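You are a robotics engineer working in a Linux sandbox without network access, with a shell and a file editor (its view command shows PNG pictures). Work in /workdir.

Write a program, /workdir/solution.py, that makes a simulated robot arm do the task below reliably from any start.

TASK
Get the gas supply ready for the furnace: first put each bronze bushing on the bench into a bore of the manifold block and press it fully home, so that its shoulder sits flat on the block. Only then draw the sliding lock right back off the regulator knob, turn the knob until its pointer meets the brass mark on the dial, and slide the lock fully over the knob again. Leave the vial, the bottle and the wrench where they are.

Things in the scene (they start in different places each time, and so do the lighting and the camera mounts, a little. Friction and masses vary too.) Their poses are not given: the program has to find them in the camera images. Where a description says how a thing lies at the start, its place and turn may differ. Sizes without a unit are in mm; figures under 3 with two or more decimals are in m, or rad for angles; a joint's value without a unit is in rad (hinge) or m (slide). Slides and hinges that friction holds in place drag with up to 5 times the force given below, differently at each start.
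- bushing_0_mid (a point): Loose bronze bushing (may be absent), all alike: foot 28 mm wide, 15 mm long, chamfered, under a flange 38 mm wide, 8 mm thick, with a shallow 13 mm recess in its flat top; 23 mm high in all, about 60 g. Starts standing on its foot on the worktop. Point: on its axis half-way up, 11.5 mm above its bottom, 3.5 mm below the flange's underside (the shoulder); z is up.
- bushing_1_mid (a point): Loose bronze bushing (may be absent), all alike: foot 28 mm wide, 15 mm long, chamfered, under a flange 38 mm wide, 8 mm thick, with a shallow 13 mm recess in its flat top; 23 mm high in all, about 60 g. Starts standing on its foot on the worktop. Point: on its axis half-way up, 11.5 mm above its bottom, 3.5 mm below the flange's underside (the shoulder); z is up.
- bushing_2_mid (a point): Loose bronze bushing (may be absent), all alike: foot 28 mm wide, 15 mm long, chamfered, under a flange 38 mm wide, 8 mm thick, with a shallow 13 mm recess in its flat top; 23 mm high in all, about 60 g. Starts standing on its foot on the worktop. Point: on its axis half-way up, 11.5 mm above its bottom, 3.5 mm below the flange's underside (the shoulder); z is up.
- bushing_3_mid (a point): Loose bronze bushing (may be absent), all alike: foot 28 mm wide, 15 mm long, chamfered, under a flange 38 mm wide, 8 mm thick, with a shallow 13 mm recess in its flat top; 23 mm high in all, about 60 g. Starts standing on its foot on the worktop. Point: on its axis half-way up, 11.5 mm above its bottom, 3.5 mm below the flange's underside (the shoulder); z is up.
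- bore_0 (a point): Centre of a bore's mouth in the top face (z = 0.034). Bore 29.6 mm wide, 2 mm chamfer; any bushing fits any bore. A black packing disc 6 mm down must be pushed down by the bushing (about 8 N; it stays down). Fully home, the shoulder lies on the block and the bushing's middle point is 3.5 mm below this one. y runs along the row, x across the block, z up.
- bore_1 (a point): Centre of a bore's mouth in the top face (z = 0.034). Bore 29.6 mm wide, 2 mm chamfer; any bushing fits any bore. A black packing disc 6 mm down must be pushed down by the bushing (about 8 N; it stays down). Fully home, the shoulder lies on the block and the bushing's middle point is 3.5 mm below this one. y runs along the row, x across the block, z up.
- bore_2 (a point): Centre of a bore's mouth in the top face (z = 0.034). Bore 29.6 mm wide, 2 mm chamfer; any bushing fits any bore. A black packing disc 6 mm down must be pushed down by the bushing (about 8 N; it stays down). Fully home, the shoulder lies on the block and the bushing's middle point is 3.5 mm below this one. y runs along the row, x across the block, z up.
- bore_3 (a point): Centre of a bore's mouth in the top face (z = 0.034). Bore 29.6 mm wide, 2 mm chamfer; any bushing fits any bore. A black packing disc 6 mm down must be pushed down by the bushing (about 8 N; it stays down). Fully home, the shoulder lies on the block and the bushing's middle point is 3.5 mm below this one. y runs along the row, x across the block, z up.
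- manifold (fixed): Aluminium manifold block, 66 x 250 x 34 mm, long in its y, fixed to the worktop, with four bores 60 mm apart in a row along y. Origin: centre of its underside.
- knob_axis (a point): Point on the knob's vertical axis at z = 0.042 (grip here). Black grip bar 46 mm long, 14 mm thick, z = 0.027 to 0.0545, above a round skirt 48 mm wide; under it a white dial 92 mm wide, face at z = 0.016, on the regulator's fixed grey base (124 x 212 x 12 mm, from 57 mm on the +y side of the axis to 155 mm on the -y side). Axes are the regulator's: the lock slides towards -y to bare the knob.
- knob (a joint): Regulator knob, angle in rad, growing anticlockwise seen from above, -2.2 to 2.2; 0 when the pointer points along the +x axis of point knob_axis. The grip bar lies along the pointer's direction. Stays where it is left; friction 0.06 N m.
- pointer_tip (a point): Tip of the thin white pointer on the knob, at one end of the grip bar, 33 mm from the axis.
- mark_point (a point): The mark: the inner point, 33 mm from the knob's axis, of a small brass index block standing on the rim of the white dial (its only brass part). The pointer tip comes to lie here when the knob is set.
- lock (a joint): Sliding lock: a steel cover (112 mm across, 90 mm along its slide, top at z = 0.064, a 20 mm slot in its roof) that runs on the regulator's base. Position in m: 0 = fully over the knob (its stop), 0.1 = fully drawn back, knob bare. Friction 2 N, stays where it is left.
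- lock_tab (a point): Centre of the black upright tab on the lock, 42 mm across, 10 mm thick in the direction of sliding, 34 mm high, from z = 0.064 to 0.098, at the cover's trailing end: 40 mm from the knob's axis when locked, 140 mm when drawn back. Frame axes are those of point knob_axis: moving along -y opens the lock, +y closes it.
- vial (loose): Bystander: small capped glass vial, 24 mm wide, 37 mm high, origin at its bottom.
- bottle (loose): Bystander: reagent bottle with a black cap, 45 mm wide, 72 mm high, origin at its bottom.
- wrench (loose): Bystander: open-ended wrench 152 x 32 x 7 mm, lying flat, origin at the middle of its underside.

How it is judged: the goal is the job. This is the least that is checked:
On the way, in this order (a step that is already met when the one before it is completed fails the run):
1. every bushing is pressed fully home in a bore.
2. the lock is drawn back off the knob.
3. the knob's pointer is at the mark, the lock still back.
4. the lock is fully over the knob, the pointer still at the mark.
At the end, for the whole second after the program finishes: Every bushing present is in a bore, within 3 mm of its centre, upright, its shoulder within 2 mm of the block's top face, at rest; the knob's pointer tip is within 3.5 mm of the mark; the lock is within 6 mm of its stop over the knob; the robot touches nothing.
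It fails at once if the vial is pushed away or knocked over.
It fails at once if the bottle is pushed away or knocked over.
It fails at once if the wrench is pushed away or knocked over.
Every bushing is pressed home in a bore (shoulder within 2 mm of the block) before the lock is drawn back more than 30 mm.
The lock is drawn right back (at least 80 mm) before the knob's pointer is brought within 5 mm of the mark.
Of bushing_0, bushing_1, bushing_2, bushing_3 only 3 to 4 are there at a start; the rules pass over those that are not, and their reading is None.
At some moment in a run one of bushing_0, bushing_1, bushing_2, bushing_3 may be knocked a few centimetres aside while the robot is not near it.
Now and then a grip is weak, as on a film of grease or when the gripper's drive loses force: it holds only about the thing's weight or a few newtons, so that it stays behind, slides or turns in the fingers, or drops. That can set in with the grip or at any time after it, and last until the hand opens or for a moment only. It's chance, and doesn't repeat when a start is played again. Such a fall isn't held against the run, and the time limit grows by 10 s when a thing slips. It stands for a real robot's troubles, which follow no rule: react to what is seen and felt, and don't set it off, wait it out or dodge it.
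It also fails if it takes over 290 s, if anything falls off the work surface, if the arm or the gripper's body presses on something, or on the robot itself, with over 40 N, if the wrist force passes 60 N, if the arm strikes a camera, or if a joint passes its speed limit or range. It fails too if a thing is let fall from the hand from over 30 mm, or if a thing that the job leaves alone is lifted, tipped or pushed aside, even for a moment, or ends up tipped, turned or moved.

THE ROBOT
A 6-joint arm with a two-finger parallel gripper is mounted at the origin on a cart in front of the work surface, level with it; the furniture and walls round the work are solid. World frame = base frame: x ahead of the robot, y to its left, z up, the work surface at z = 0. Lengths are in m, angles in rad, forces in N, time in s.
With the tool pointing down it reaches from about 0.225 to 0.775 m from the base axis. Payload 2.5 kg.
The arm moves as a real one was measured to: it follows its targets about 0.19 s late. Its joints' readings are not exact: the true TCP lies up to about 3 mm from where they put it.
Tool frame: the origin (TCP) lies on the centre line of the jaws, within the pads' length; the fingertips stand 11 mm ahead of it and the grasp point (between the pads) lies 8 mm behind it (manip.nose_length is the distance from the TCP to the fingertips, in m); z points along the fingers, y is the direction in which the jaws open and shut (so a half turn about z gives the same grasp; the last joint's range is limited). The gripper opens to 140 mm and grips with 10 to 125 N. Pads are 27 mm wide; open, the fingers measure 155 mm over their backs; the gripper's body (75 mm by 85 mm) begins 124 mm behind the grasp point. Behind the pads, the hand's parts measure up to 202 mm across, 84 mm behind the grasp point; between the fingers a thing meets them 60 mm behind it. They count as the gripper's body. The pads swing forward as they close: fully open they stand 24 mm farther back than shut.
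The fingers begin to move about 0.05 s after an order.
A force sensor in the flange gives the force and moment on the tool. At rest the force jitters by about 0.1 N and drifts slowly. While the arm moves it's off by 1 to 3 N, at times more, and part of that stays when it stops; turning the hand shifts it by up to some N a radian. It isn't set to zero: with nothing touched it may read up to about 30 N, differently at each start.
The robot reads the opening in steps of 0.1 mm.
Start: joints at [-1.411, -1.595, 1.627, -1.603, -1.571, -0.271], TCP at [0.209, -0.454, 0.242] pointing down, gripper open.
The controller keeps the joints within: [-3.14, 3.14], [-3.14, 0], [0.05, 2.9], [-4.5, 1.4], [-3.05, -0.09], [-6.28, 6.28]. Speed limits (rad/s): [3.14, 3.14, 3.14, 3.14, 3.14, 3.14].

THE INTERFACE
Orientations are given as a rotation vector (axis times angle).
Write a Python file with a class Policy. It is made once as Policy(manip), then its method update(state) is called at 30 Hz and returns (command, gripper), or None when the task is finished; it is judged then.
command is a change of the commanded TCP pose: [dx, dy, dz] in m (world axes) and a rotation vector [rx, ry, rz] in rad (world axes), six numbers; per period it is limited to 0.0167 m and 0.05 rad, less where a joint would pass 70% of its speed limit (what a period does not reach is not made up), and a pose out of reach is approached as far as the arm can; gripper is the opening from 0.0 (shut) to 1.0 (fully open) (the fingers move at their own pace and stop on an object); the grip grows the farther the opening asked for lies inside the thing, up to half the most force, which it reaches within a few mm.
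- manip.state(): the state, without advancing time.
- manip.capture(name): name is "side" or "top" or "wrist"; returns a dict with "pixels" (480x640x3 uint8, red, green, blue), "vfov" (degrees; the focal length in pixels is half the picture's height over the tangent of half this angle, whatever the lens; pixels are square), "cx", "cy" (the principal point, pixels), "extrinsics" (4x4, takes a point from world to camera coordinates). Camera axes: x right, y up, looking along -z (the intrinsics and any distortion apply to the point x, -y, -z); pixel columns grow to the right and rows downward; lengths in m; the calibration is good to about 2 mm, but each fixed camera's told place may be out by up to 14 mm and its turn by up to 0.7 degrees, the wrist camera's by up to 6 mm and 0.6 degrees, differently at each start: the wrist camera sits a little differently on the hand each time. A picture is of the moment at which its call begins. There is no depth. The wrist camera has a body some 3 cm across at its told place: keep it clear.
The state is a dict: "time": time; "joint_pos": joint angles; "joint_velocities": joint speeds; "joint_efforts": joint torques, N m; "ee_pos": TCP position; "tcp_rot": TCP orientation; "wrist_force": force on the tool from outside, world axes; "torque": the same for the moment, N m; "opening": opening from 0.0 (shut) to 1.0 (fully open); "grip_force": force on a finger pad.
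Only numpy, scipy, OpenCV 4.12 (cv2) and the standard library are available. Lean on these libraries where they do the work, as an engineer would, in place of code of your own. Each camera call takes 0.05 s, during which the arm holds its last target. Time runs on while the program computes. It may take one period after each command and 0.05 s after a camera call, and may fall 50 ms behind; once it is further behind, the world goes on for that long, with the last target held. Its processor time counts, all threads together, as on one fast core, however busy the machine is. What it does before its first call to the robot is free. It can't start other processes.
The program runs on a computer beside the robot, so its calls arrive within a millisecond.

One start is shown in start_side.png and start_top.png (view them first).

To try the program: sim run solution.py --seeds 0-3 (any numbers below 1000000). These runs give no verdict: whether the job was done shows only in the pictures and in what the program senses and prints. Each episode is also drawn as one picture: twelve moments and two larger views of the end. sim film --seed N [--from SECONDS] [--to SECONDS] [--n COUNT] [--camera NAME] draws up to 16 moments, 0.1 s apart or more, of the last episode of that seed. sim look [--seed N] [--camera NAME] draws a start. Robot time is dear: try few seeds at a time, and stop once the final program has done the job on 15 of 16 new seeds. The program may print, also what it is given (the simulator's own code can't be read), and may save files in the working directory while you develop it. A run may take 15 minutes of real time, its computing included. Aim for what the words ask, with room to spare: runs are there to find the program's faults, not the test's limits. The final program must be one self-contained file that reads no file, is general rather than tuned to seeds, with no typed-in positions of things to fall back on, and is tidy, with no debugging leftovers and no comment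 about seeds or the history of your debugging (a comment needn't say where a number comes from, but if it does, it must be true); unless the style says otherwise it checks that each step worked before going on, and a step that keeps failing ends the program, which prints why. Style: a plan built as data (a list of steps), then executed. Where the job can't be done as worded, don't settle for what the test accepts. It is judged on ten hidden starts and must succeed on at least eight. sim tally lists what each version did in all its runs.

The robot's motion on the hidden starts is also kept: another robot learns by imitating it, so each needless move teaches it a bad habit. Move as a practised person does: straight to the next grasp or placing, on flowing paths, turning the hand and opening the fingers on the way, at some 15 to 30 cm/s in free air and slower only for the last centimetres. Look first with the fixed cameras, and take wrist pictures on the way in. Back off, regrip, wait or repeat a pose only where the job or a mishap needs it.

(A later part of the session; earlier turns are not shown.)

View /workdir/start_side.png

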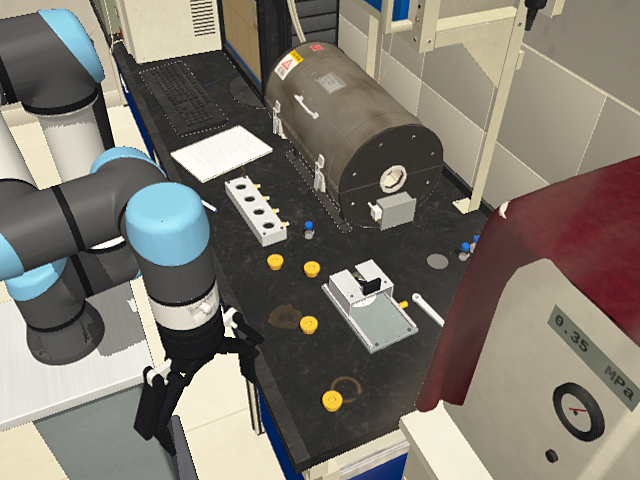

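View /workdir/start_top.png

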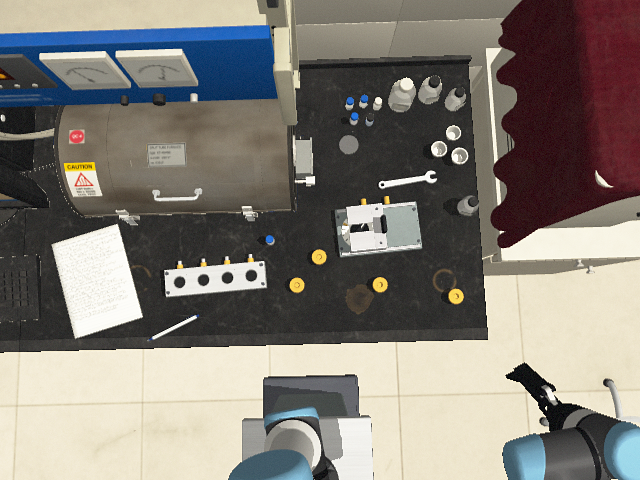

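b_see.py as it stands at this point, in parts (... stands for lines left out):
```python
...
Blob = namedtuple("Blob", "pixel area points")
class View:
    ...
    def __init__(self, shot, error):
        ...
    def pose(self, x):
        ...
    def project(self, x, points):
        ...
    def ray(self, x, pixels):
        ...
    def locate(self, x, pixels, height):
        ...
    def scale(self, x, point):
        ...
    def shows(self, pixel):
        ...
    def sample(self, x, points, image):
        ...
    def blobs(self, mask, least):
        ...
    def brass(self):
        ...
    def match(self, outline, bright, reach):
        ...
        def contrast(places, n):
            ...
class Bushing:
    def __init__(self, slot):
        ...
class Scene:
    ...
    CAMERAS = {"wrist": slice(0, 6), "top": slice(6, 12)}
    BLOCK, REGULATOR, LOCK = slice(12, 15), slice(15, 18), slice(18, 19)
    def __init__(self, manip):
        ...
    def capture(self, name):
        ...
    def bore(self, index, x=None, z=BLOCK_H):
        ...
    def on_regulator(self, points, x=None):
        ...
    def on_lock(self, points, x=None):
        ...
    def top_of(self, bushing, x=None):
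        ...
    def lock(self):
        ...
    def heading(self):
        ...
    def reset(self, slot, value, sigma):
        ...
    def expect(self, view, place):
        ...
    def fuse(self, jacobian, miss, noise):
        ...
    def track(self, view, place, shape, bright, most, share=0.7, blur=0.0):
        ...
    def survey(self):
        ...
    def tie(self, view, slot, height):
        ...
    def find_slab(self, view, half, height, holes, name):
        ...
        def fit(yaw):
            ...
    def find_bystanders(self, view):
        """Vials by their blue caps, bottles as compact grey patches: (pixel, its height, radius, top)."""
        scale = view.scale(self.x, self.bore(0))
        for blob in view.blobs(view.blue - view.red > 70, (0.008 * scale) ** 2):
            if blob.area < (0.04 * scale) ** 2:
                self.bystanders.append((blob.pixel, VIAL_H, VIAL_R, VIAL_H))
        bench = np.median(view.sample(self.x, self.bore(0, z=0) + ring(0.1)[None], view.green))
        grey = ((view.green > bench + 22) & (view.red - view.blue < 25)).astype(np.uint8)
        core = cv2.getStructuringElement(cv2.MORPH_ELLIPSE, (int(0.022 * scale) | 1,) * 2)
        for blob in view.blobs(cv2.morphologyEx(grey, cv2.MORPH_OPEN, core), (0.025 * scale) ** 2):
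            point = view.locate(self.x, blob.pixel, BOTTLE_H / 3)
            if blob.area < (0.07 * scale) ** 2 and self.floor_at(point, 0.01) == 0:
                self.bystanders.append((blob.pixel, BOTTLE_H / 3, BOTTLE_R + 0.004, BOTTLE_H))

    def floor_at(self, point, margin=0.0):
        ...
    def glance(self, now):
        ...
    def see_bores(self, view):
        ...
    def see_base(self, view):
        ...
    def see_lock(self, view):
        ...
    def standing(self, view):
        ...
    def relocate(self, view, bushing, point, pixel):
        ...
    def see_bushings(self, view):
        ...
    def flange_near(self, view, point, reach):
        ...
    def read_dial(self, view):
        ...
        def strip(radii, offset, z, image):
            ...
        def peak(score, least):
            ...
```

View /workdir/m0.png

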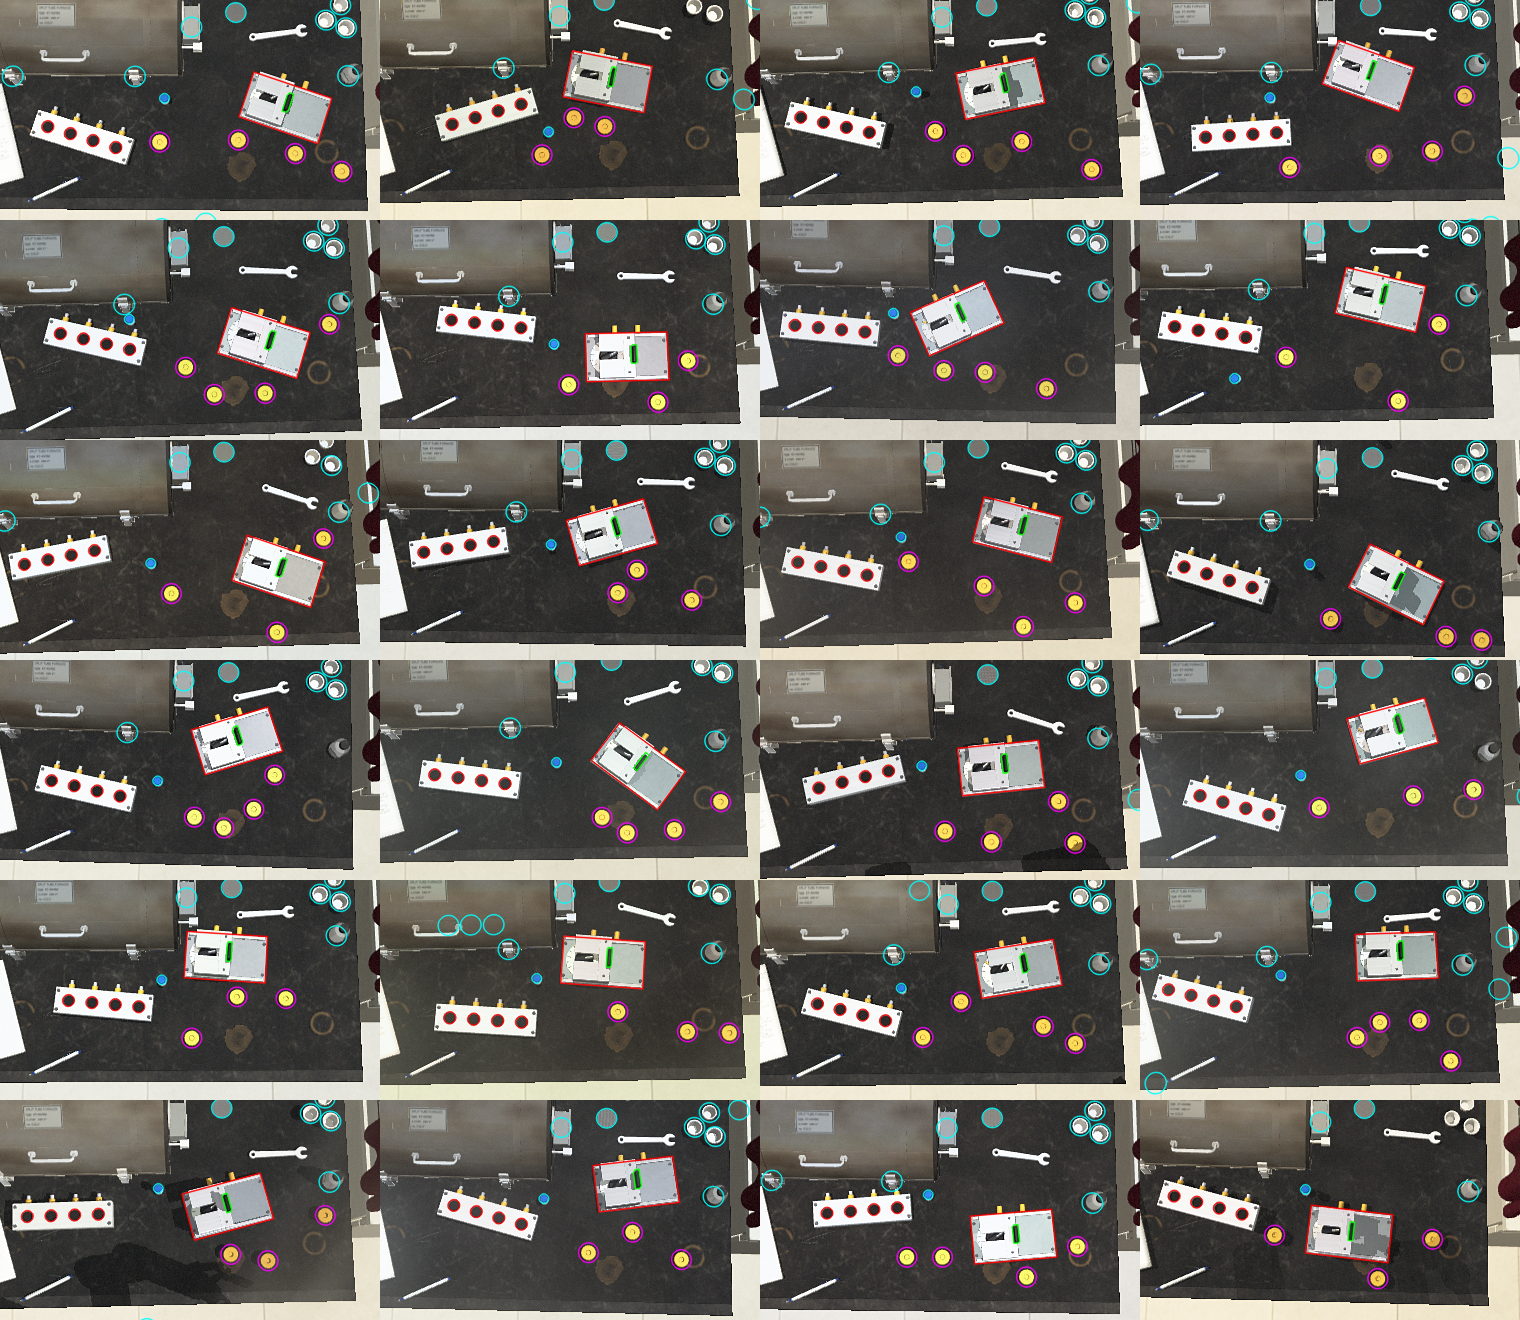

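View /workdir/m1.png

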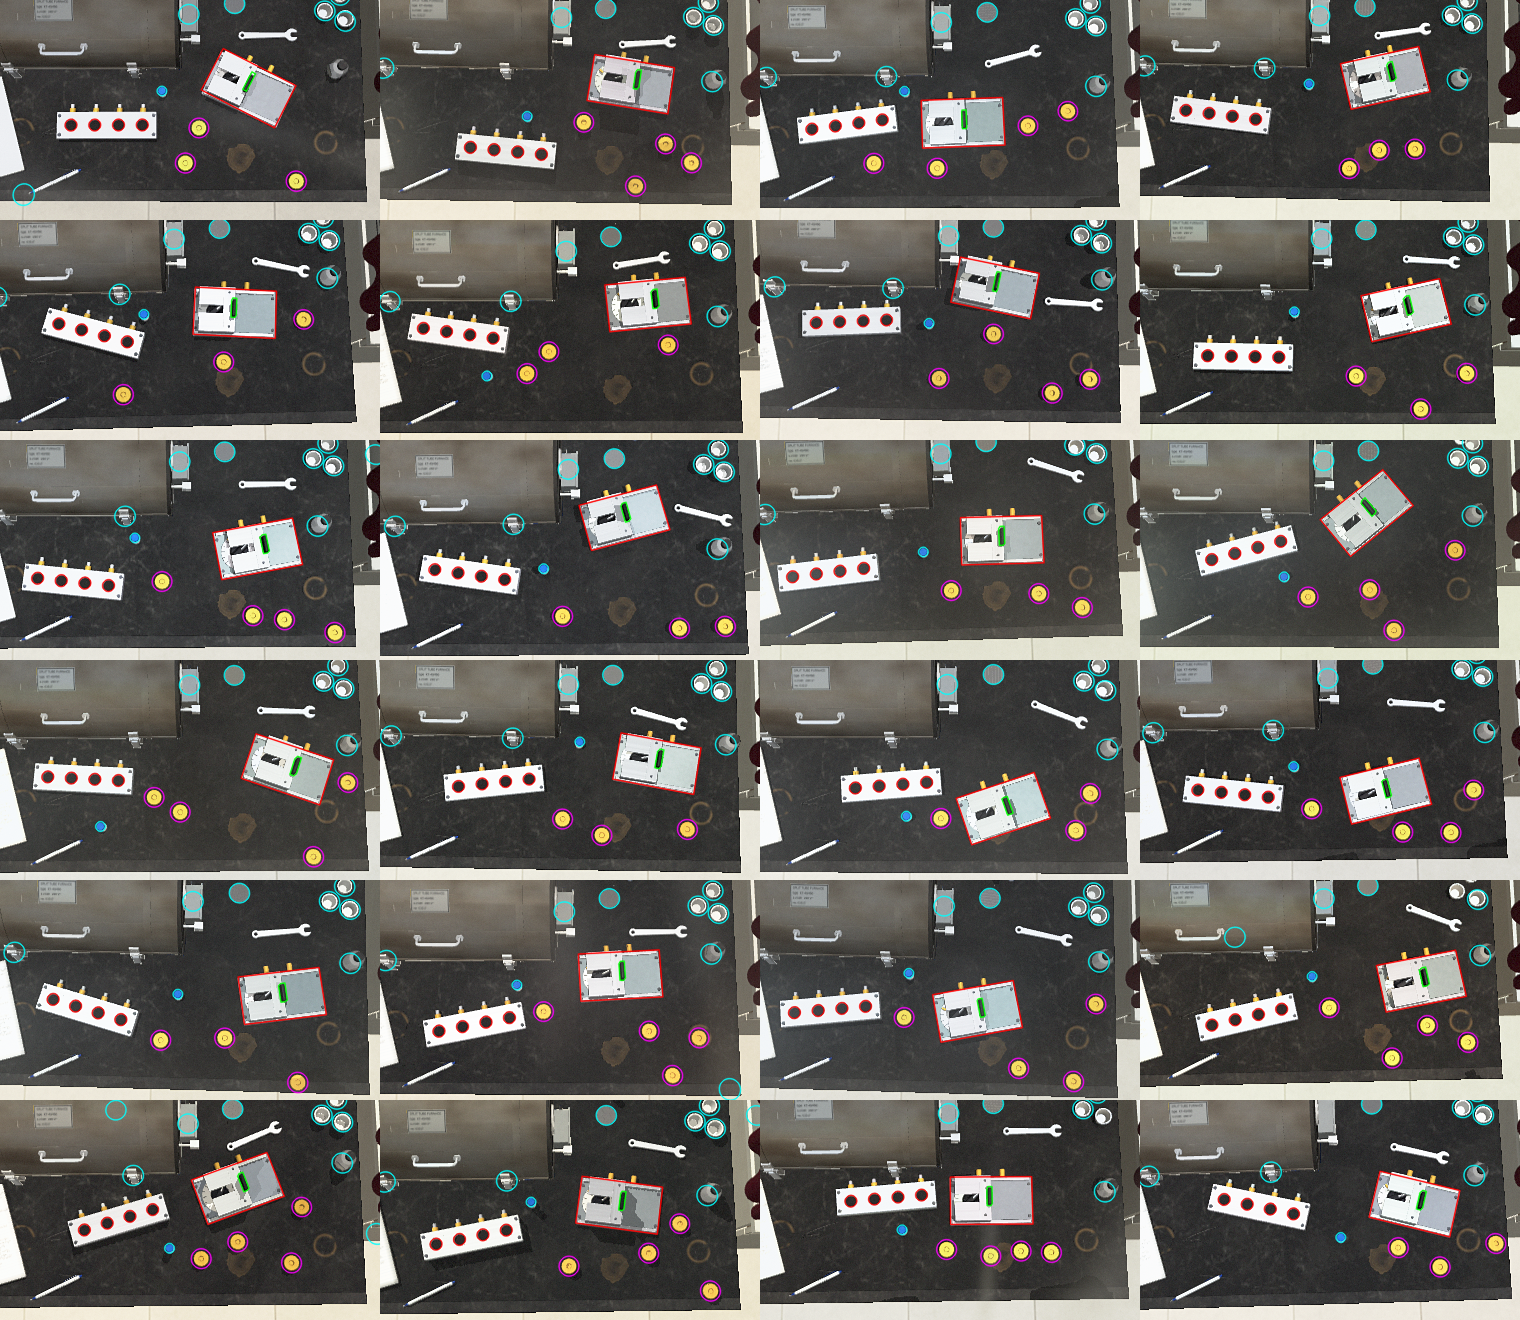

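```bash
cd /workdir; python3 - <<'E'
s=open('b_see.py').read()
a=s.index("        bench = np.median(view.sample"); b=s.index("        core = cv2")
s=s[:a]+"""        patch = np.ones((int(0.08 * scale),) * 2, np.uint8)
        bench = cv2.morphologyEx(cv2.medianBlur(view.green, 5), cv2.MORPH_OPEN, patch)
        grey = ((view.green > bench + 28) & (view.red - view.blue < 25)).astype(np.uint8)
"""+s[b:]
s=s.replace("""            if blob.area < (0.07 * scale) ** 2 and self.floor_at(point, 0.01) == 0:""","""            on_furnace = point[0] > FURNACE_FRONT - 0.02 and point[1] > FURNACE_END
            if blob.area < (0.07 * scale) ** 2 and self.floor_at(point, 0.01) == 0 and not on_furnace:""")
open('b_see.py','w').write(s)
s=open('a_head.py').read()
s=s.replace("\nPERIOD,","""# The furnace, a fixed cylinder lying along y that the hand must keep off.
FURNACE_FRONT, FURNACE_END, FURNACE_R, FURNACE_AXIS_Z = 0.64, 0.008, 0.148, 0.155

PERIOD,""")
open('a_head.py','w').write(s)
E
cat > c_move.py <<'E'
# ---------------------------------------------------------------------------------------------------- moving

INWARD = -np.pi                 # yaw with the wrist camera on the robot's side and the jaws along the furnace
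SPEED, ACCELERATION, TURN_ARM = 0.27, 0.8, 0.23     # a turn counts as a path of TURN_ARM per radian

Route = namedtuple("Route", "times poses progress")


def attitude(pose):
    """The tool's rotation at a pose."""
    return Rotation.from_euler("ZXY", [pose[3], np.pi, -pose[4]])


def patch(xs, ys, top):
    """Points (x, y, top) that cover a rectangle."""
    x, y = (np.linspace(*span, int((span[1] - span[0]) / 0.012) + 2) for span in (xs, ys))
    return np.stack(np.meshgrid(x, y, [top]), -1).reshape(-1, 3)


def disc(centre, radius, top):
    return np.r_[ring(radius, 12), [(0, 0, 0)]] + (centre[0], centre[1], top)


class Room:
    """The things on the bench, as points (x, y, height) on their tops, and the furnace."""

    def __init__(self, scene, without=None):
        block = np.r_[patch((-BLOCK_HALF[0], BLOCK_HALF[0]), (-BLOCK_HALF[1], BLOCK_HALF[1]), BLOCK_H),
                      np.concatenate([patch((0.04, 0.056), (y - 0.007, y + 0.007), 0.026) for y in BORE_Y])]
        lock = np.r_[patch((-COVER_HALF[0], COVER_HALF[0]), (-COVER_HALF[1], COVER_HALF[1]), COVER_H),
                     patch((-TAB_HALF[0], TAB_HALF[0]), (TAB_Y - TAB_HALF[1], TAB_Y + TAB_HALF[1]), TAB_TOP)]
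        base = np.r_[patch((-BASE_X, BASE_X), BASE_Y, 0.02), disc((0, 0), SKIRT_R, BAR_TOP)]
        parts = [placed(scene.x[scene.BLOCK], block), scene.on_lock(lock), scene.on_regulator(base)]
        self.fragile = np.zeros((0, 2))
        for pixel, height, radius, top in scene.bystanders:
            centre = scene.overview.locate(scene.x, pixel, height)
            parts.append(disc(centre, radius, top))
            self.fragile = np.r_[self.fragile, [centre[:2]]]
        for bushing in scene.bushings:
            if bushing is not without and bushing.status in ("loose", "seated"):
                top = scene.top_of(bushing)
                parts.append(disc(top, FLANGE_R, top[2]))
        self.things = np.concatenate(parts)
        front = [(FURNACE_FRONT + FURNACE_R * (1 - np.cos(a)), FURNACE_AXIS_Z + FURNACE_R * np.sin(a))
                 for a in np.radians([12, 25, 38, 52, 70, 90])]
        self.furnace = np.array([(x, y, z) for x, z in front for y in FURNACE_END + np.arange(0, 0.5, 0.025)])

    @staticmethod
    def gaps(points, poses, opening, loaded=False):
        """For each part of the hand: its level distances [pose, point] and its underside above the fingertips."""
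        parts = [(0, 0.0135, opening / 2 + 0.01, 0),            # pads
                 (0, 0.02, opening / 2 + 0.035, 0.05),          # knuckles
                 (0, 0.02, 0.068, 0.1),                         # links
                 (0, 0.038, 0.043, 0.135),                      # body
                 (0.072, 0.02, 0.028, 0.205)]                   # camera
        if loaded:
            parts.append((0, FLANGE_R, FLANGE_R, -0.02))
        offset = points[None, :, :2] - poses[:, None, :2]
        c, s = np.cos(poses[:, 3:4]), np.sin(poses[:, 3:4])
        x, y = offset[..., 0] * c + offset[..., 1] * s, abs(offset[..., 1] * c - offset[..., 0] * s)
        for middle, half_x, half_y, underside in parts:
            yield np.maximum(abs(x - middle - underside * poses[:, 4:5]) - half_x, y - half_y), underside

    def clearance(self, poses, opening, points=None):
        """The level distance, at each pose, from the hand to the nearest thing that reaches up to it."""
        points = np.r_[self.things, self.furnace] if points is None else points
        return np.min([np.where(points[:, 2] > poses[:, 2:3] + underside - 0.002, gap, 1).min(1)
                       for gap, underside in self.gaps(points, poses, opening)], 0)

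    def headroom(self, poses, opening, loaded):
        """The lowest fingertip height, at each pose, that passes over everything with a margin."""
        near = ((self.things[:, :2] > poses[:, :2].min(0) - 0.1) & (self.things[:, :2] < poses[:, :2].max(0) + 0.1))
        points = np.r_[self.things[near.all(1)], np.c_[poses[:, :2], 0 * poses[:, 0]]]
        return 0.012 + np.max([np.where(gap < 0.01, points[:, 2] - underside, 0).max(1)
                               for gap, underside in self.gaps(points, poses, opening, loaded)], 0)

    def route(self, start, goal, opening, loaded, rise, drop, end_speed):
        """An arch from start to goal: straight up for at least `rise`, over or round things, down for `drop`."""
        u = np.linspace(0, 1, 41)
        across = ease(u)
        span = goal - start
        distance = np.linalg.norm(span[:2])
        sideways = np.array([-span[1], span[0]]) / max(distance, 0.2)
        weights = np.c_[(1 - u) ** 3, 3 * u * (1 - u) ** 2, 3 * u * u * (1 - u), u ** 3]
        lifts = np.stack(np.meshgrid(*[np.arange(0, 0.16, 0.008)] * 2), -1).reshape(-1, 2)
        options = []
        for bow in (0, 0.025, -0.025, 0.05, -0.05, 0.09, -0.09):
            poses = start + across[:, None] * span
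            poses[:, 3:] = start[3:] + np.minimum(1.1 * across, 1)[:, None] * span[3:]
            poses[:, :2] += (4 * bow * across * (1 - across))[:, None] * sideways
            least = self.headroom(poses, opening, loaded)
            first, last = max(start[2] + rise, least[0]), max(goal[2] + drop, least[-1])
            bulge = min(0.15 * distance, 0.03)      # keeps the bends round
            tops = np.maximum(lifts + (first, last), [first + bulge * (first < last + 0.08), last + bulge])
            heights = np.c_[np.full(len(tops), first), tops, np.full(len(tops), last)] @ weights.T
            cost = abs(np.diff(heights)).sum(1) + 100 * np.maximum(least - heights, 0).max(1) + 0.1 * tops.sum(1)
            poses[:, 2] = heights[cost.argmin()]
            cost = cost.min() + 2 * np.linalg.norm(np.diff(poses[:, :2], axis=0), axis=1).sum()
            room = self.clearance(poses, opening, self.furnace)
            cost += 30 * max(min(room[0], room[-1], 0.02) - room.min(), 0)
            if loaded and len(self.fragile):        # do not carry a thing over glassware
                apart = np.linalg.norm(poses[:, None, :2] - self.fragile, axis=-1)
                cost += 4 * np.maximum(np.minimum(apart[[0, -1]].min(0), 0.06) - apart.min(0), 0).sum()
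            options.append((cost, poses))
        arch = min(options, key=lambda option: option[0])[1]
        poses = np.r_[np.linspace(start, arch[0], 8)[:-1], arch, np.linspace(arch[-1], goal, 12)[1:]]
        progress = np.r_[np.zeros(7), across, np.ones(11)]
        return self.timed(poses, progress, end_speed)

    @staticmethod
    def timed(poses, progress, end_speed):
        """Give a path its times: limited speed and acceleration, easing off over the last centimetres."""
        metric = np.array([1, 1, 1, TURN_ARM, 2 * TURN_ARM])
        along = np.r_[0, np.cumsum(np.linalg.norm(np.diff(poses, axis=0) * metric, axis=1) + 1e-9)]
        s = np.linspace(0, along[-1], max(int(along[-1] / 0.002), 8))
        path = np.stack([np.interp(s, along, column) for column in np.c_[poses, progress].T], 1)
        step = s[1]
        bend = np.linalg.norm(path[4:, :3] - 2 * path[2:-2, :3] + path[:-4, :3], axis=1) / (2 * step) ** 2
        speed = np.minimum(SPEED, np.sqrt(1.5 * ACCELERATION / (np.pad(bend, 2) + 1e-6)))
        speed = np.minimum(speed, 0.035 + end_speed + 3.5 * (s[-1] - s))
        speed[0], speed[-1] = 0, end_speed
        speed = np.sqrt((speed ** 2 + 2 * ACCELERATION * abs(s[:, None] - s)).min(1))
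        times = np.r_[0, np.cumsum(2 * step / (speed[1:] + speed[:-1]))]
        return Route(times, path[:, :5], path[:, 5])


class Hand:
    """The commanded and the measured state of the hand."""

    def __init__(self, manip):
        self.nose = manip.nose_length
        self.forces = deque(maxlen=5)
        self.time = None
        self.read(manip.state())
        self.pose = self.measured.copy()
        self.target_opening = self.opening

    def read(self, state):
        self.elapsed = PERIOD if self.time is None else np.clip(state["time"] - self.time, PERIOD, 0.1)
        self.time = state["time"]
        axes = Rotation.from_rotvec(state["tcp_rot"]).as_matrix()
        self.tip = state["ee_pos"] + self.nose * axes[:, 2]
        yaw = np.arctan2(axes[0, 1], -axes[1, 1])
        if hasattr(self, "pose"):
            yaw = self.pose[3] + wrap(yaw - self.pose[3])
        self.measured = np.r_[self.tip, yaw, -np.arcsin(axes[2, 0])]
        self.opening = state["opening"] * FULL_OPENING
        self.force = np.array(state["wrist_force"])
        self.forces.append(self.force)

    def resting_force(self):
        return np.mean(self.forces, 0)

    def steer(self, pose):
        """The command that moves towards a pose, no faster than the joints can follow."""
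        change = pose - self.pose
        swing = np.linalg.norm(change[:2]) / np.linalg.norm(self.pose[:2])
        load = max(np.linalg.norm(change[:3]) / 0.014, np.linalg.norm(change[3:]) / 0.048,
                   (np.linalg.norm(change[3:]) + swing) / 0.066, 1)
        old, self.pose = self.pose, self.pose + change / load
        before, after = attitude(old), attitude(self.pose)
        shift = self.pose[:3] - old[:3] - self.nose * (after.apply(UP) - before.apply(UP))
        return np.r_[shift, (after * before.inv()).as_rotvec()], self.target_opening / FULL_OPENING

    def hold(self):
        return self.steer(self.pose)


E
cat > d_job.py <<'E'
# ---------------------------------------------------------------------------------------------------- the job

GRIP_Z = 0.0175                 # fingertip height for taking a bushing: on the flange, just above its shoulder
TAB_GRIP_Z, BAR_GRIP_Z = 0.072, 0.033
SQUEEZE = 0.008                 # how far inside a thing the fingers are sent for a full grip
GLANCE_EVERY = 0.3
FORCE_CAP = 48

Step = namedtuple("Step", "name action arguments tries")


class Policy:
    def __init__(self, manip):
        self.scene, self.hand = Scene(manip), Hand(manip)
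        self.pointer = self.mark = None
        self.job = self.execute()

    def update(self, state):
        self.hand.read(state)
        return next(self.job, None)

    def plan(self):
        """Bushings in the order that the hand comes to them, each to the farthest bore that is still free."""
        scene = self.scene
        bushings = sorted(scene.bushings, key=lambda b: np.linalg.norm(scene.top_of(b) - self.hand.tip))
        bores = sorted(range(len(BORE_Y)), key=lambda i: (self.lean_for(i), scene.bore(i)[1]))[:len(bushings)]
        bores.sort(key=lambda i: -scene.bore(i)[1])
        return [Step(f"seat a bushing in bore {bore}", self.seat, (bushing, bore), 6)
                for bushing, bore in zip(bushings, bores)] + [
            Step("draw the lock back", self.slide_lock, (LOCK_TRAVEL,), 4),
            Step("turn the knob to the mark", self.set_knob, (), 5),
            Step("slide the lock over the knob", self.slide_lock, (0.0,), 4),
            Step("withdraw", self.withdraw, (), 1)]

    def execute(self):
        try:
            self.scene.survey()
        except Setback as setback:
            print(f"Stopped: {setback}.")
            return
        self.scene.glance(self.hand.time)
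        yield self.hand.hold()
        for step in self.plan():
            for _ in range(step.tries):
                try:
                    yield from step.action(*step.arguments)
                    print(f"{self.hand.time:5.1f} s  done: {step.name}")
                    break
                except Setback as setback:
                    print(f"{self.hand.time:5.1f} s  could not {step.name}: {setback}")
            else:
                print(f"Stopped: failed {step.tries} times to {step.name}.")
                return

    # Basic moves.

    def travel(self, goal, room, loaded=False, rise=0.0, drop=0.02, end_speed=0.0, watch=None, guard=None):
        """Move in one arch to goal(), which pictures taken on the way keep refining.

        watch(view) sees each picture; guard(progress) is asked each period and ends the move by returning True.
        """
        hand, planned = self.hand, goal()
        route = room.route(hand.pose, planned, hand.target_opening, loaded, rise, drop, end_speed)
        shift, clock, glanced = np.zeros(5), 0.0, -GLANCE_EVERY / 3
        hand.elapsed = PERIOD
        while clock < route.times[-1] or np.abs(goal() - hand.pose).max() > 2e-4:
            clock += hand.elapsed
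            if clock - glanced > GLANCE_EVERY and clock < route.times[-1] - 0.15:
                glanced = clock
                view = self.scene.glance(hand.time)
                if watch:
                    watch(view)
            progress = np.interp(clock, route.times, route.progress)
            if guard and guard(progress):
                return False
            shift += 0.3 * (goal() - planned - shift)
            pose = np.array([np.interp(clock, route.times, column) for column in route.poses.T])
            yield hand.steer(pose + min(1.3 * progress, 1) * shift)
        return True

    def shift(self, goal, speed=0.1):
        """A short straight move."""
        hand, start = self.hand, self.hand.pose
        duration = max(1.5 * np.linalg.norm((goal - start) * (1, 1, 1, TURN_ARM, TURN_ARM)) / speed, 0.2)
        for u in np.linspace(0, 1, int(duration / PERIOD) + 2)[1:]:
            yield hand.steer(start + ease(u) * (goal - start))

    def arrive(self, within=0.001):
        """Let the arm catch up with its command."""
        hand = self.hand
        for _ in range(20):
            if np.linalg.norm((hand.measured - hand.pose) * (1, 1, 1, 0.1, 0.1)) < within:
                return
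            yield hand.hold()
        hand.pose = hand.measured.copy()
        raise Setback("the arm did not get there")

    def fingers(self, opening):
        """Set the opening and wait until the fingers have stopped."""
        hand = self.hand
        hand.target_opening = opening
        recent = deque(maxlen=3)
        for i in range(40):
            yield hand.hold()
            recent.append(hand.opening)
            if abs(hand.opening - opening) < 0.002 or (i > 3 and np.ptp(recent) < 0.0003):
                return

    def grip(self, width, what):
        yield from self.arrive()
        opening = self.hand.target_opening
        zero = self.hand.force
        yield from self.fingers(width - SQUEEZE)
        if abs(self.hand.opening - width) > 0.0025:
            found = self.hand.opening
            yield from self.fingers(opening)
            raise Setback(f"the fingers closed to {1000 * found:.0f} mm, which is not the {what}")
        return zero

    @staticmethod
    def give(force):
        """One period's yielding to an unwanted force."""
        size = np.linalg.norm(force)
        return force / max(size, 1e-6) * min(max(size - 4, 0) * 8e-5, 0.004) * PERIOD

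    def push(self, direction, length, zero, top_speed, held=None):
        """Push along a line up to a hard stop that is expected after `length`, giving way to side forces.

        Returns how far past the expected place the stop was felt (negative: short of it).
        """
        hand = self.hand
        end = hand.pose[:3] @ direction + length
        drags, speed = [], 0.02
        while True:
            force = hand.force - zero
            against = -force @ direction
            left = end - hand.tip @ direction
            if 0.002 < left < 0.007:
                drags.append(against)
            drag = np.median(drags) if len(drags) > 2 else None
            stopped = against > FORCE_CAP or (drag is not None and against > drag + 8)
            if stopped or left < -0.004 or (held and abs(hand.opening - held) > 0.003):
                break
            creep = np.clip((50 - max(against, 0)) / 9000, 0.0012, 0.004)
            ahead = end - hand.pose[:3] @ direction
            speed = min(speed + ACCELERATION * PERIOD, top_speed, creep + 4 * max(ahead - 0.002, 0))
            pose = hand.pose.copy()
            pose[:3] += speed * PERIOD * direction + self.give(force + against * direction)
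            yield hand.steer(pose)
        pose = hand.pose.copy()
        pose[:3] -= ((pose[:3] - hand.tip) @ direction) * direction
        print(f"   push: left {left*1000:.2f} drag {drag} against {against:.1f} side {np.round(force+against*direction,1)} open {hand.opening*1000:.1f}")  # DEV
        yield hand.steer(pose)
        return -left if stopped else np.inf

    # The bushings.

    def lean_for(self, bore):
        """The lean that keeps the gripper's body off the furnace over this bore."""
        return float(np.clip((self.scene.bore(bore)[0] + 0.044 - FURNACE_FRONT) / 0.135, 0, 0.2))

    def seat(self, bushing, bore):
        if bushing.status == "lost":
            raise Setback("lost")
        if bushing.status == "loose":
            yield from self.take(bushing, self.lean_for(bore))
            try:
                yield from self.insert(bushing, bore)
            except Setback:
                bushing.status = "lost"
                raise

    def take(self, bushing, lean):
        scene, hand = self.scene, self.hand
        opening = hand.target_opening = 0.05
        if scene.linked:
            scene.see_bushings(scene.capture("top"))
        arrived = False
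        while not arrived:
            room, moves = Room(scene, bushing), bushing.moves
            height = bushing.floor + GRIP_Z + 0.006 * lean
            yaws = INWARD + np.radians(np.arange(-90, 91, 7.5))
            poses = np.array([(*scene.top_of(bushing)[:2], height, yaw, lean) for yaw in yaws])
            gaps = room.clearance(poses, opening)
            best = np.argmax(np.minimum(gaps, 0.012) - 0.003 * abs(yaws - INWARD))
            print(f"   take at {np.round(poses[best],3)} gap {gaps[best]:.3f}")  # DEV

            def guard(progress):
                if progress > 0.999 and hand.time - bushing.seen > 1.0:
                    bushing.status = "lost"
                    raise Setback("the bushing is not where it was")
                return bushing.moves != moves

            arrived = yield from self.travel(lambda: np.r_[scene.top_of(bushing)[:2], poses[best, 2:]], room, guard=guard)
        yield from self.grip(2 * FLANGE_R, "bushing")
        bushing.status = "held"

    def insert(self, bushing, bore):
        scene, hand = self.scene, self.hand
        lean, depth = hand.pose[4], hand.pose[2] - bushing.floor    # depth: from the fingertips to the foot's bottom
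        offset = (scene.top_of(bushing) - hand.pose[:3]) @ turn(hand.pose[3])

        def in_hand(view):
            """Where the bushing's top is in the hand, measured from the camera's own pose at the picture."""
            seen = scene.flange_near(view, hand.tip + turn(hand.measured[3]) @ offset, 8)
            return None if seen is None else (seen - hand.tip) @ turn(hand.measured[3])

        def watch(view):
            seen = in_hand(view)
            print(f"   {hand.time:.2f} in hand", None if seen is None else np.round(1000*seen,2), np.round(1000*offset,2), round(hand.opening*1000,1), np.round(scene.bore(bore)*1000,1), scene.bores_seen == hand.time)  # DEV
            if seen is not None:
                offset[:2] += 0.6 * (seen - offset)[:2]

        def guard(_):
            if hand.opening < 2 * FLANGE_R - 0.004:
                raise Setback("the bushing slipped from the fingers")

        def goal():
            return np.r_[(scene.bore(bore) - turn(INWARD) @ offset)[:2], BLOCK_H + depth + 0.002, INWARD, lean]

        yield from self.travel(goal, Room(scene), loaded=True, drop=0.012, end_speed=0.01, watch=watch, guard=guard)
        before = in_hand(scene.capture("wrist"))
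        past = yield from self.push(-UP, SHOULDER_Z + 0.002, hand.resting_force(), 0.012, 2 * FLANGE_R)
        after = in_hand(scene.capture("wrist"))
        print("   before/after", before, after, past)  # DEV
        yield from self.fingers(0.05)
        bushing.status, bushing.bore, bushing.floor = "seated", bore, BLOCK_H - SHOULDER_Z
        scene.reset(bushing.slot, scene.bore(bore)[:2], 0.001)
        seen = scene.flange_near(scene.capture("wrist"), scene.top_of(bushing), 8)
        print("   seated", None if seen is None else np.round(1000*(seen-scene.top_of(bushing)),2))  # DEV

    # The regulator.

    def note_dial(self, view):
        pointer, mark = self.scene.read_dial(view)
        print(f"   {self.hand.time:.2f} dial", pointer, mark, np.round(self.scene.x[15:19], 4))  # DEV
        self.pointer = self.pointer if pointer is None else pointer
        self.mark = self.mark if mark is None else mark

    def slide_lock(self, position):
        scene, hand = self.scene, self.hand
        hand.target_opening = 0.03
        yaw = INWARD + wrap(scene.heading, np.pi) - scene.heading

        def tab():
            return np.r_[scene.on_lock((0, TAB_Y, TAB_GRIP_Z)), yaw + scene.heading, 0]

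        yield from self.travel(tab, Room(scene))
        zero = yield from self.grip(2 * TAB_HALF[1], "lock's tab")
        length = position - scene.lock
        direction = -np.sign(length) * turn(scene.heading)[:, 1]
        past = yield from self.push(direction, abs(length), zero, 0.12, 2 * TAB_HALF[1])
        scene.reset(scene.LOCK, TAB_Y - local(scene.x[scene.REGULATOR], hand.tip)[1], 0.003)
        yield from self.fingers(0.03)
        scene.glance(hand.time)
        print("   lock", past, scene.lock, scene.lock_seen == hand.time)  # DEV
        if abs(scene.lock - position) > 0.003:
            raise Setback(f"it stands at {1000 * scene.lock:.0f} mm")

    def set_knob(self):
        scene, hand = self.scene, self.hand
        self.note_dial(scene.capture("wrist"))
        if self.pointer is None or self.mark is None:
            raise Setback("the pointer or the mark is not to be seen")
        room = Room(scene)
        hand.target_opening = 0.032
        axis = scene.on_regulator((0, 0, BAR_GRIP_Z))

        def cost(half_turns):
            yaws = scene.heading + np.linspace(self.pointer, self.mark, 15) + half_turns * np.pi
            gap = room.clearance(np.array([(*axis, yaw, 0) for yaw in yaws]), hand.target_opening, room.furnace).min()
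            return abs(yaws[0] - hand.pose[3]) + abs(yaws[-1] - hand.pose[3]) + 300 * max(0.015 - gap, 0)

        twist = np.pi * min(range(-3, 2), key=cost)
        yield from self.travel(lambda: np.r_[scene.on_regulator((0, 0, BAR_GRIP_Z)), scene.heading + self.pointer + twist, 0],
                               room, watch=self.note_dial)
        zero = yield from self.grip(BAR_THICK, "knob's bar")
        start, end = hand.pose[3], scene.heading + self.mark + twist
        for u in np.linspace(0, 1, int((0.4 + 1.3 * abs(end - start)) / PERIOD))[1:]:
            pose = hand.pose.copy()
            pose[:3] += self.give(hand.force - zero)
            pose[3] = start + ease(u) * (end - start)
            yield hand.steer(pose)
        yield from self.arrive()
        yield from self.fingers(0.03)
        self.pointer = None
        self.note_dial(scene.capture("wrist"))
        if self.pointer is None or abs(self.pointer - self.mark) > 0.05:
            raise Setback("the pointer is not at the mark")

    def withdraw(self):
        yield from self.shift(self.hand.pose + (0, 0, 0.06, 0, 0), 0.2)
        yield from self.arrive(0.005)
E
cat > z_dev.py <<'E'


import pickle, time as _t
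_P = Policy
class _M:
    def __init__(s, m): s.m = m; s.nose_length = m.nose_length; s.pics = []; s.owner = None
    def state(s): return s.m.state()
    def capture(s, n):
        c = s.m.capture(n); c['name'] = n; c['t'] = s.owner.hand.time; c['x'] = s.owner.scene.x.copy(); c['pose'] = s.owner.hand.measured.copy(); s.pics.append(c); return c
class Policy(_P):
    def __init__(s, m):
        s.mm = _M(m); s.mm.owner = s; s.log = []; super().__init__(s.mm)
    def update(s, st):
        try: r = super().update(st)
        except Exception:
            import traceback; traceback.print_exc(); print(traceback.format_exc()); r = None
        s.log.append((st, s.hand.pose.copy(), s.hand.measured.copy(), s.hand.target_opening))
        if r is None:
            s.mm.capture('top'); s.mm.capture('side'); s.mm.capture('wrist')
            fn = 'd/run_%d.pkl' % (s.scene.x[12] * 1e6); pickle.dump((s.log, s.mm.pics), open(fn, 'wb')); print(fn, np.round(s.scene.x[:6], 4))
        return r
E
cat > mk.sh <<'E'
cat a_head.py b_see.py c_move.py d_job.py z_dev.py > dev.py
cat a_head.py b_see.py c_move.py d_job.py | grep -v '# DEV$' > solution.py
E
sh mk.sh; python3 tv.py | tail -3
python3 - <<'E'
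exec(open('solution.py').read())
p=np.array([.2,.1,.3,-2.5,.1]); R=attitude(p).as_matrix(); print(R, np.arctan2(R[0,1],-R[1,1]), -np.arcsin(R[2,0]))
E
```

View /workdir/m0.png

```text
45 4 [ 0.5091  0.2244  0.173   0.593  -0.1071 -0.1618  0.0099] [0.0104 0.0159 0.0021]
46 4 [ 0.6051  0.1342  0.063   0.5969 -0.0861 -0.0189 -0.0009] [0.0105 0.0156 0.0021]
47 3 [ 0.5831  0.1544 -0.2318  0.5966 -0.1974 -0.2669  0.015 ] [0.0103 0.0158 0.0021]
[[-7.97141234e-01 -5.98472144e-01  7.99809044e-02]
 [-5.95482276e-01  8.01143616e-01  5.97475189e-02]
 [-9.98334166e-02  1.21430643e-16 -9.95004165e-01]] -2.5 0.1
```

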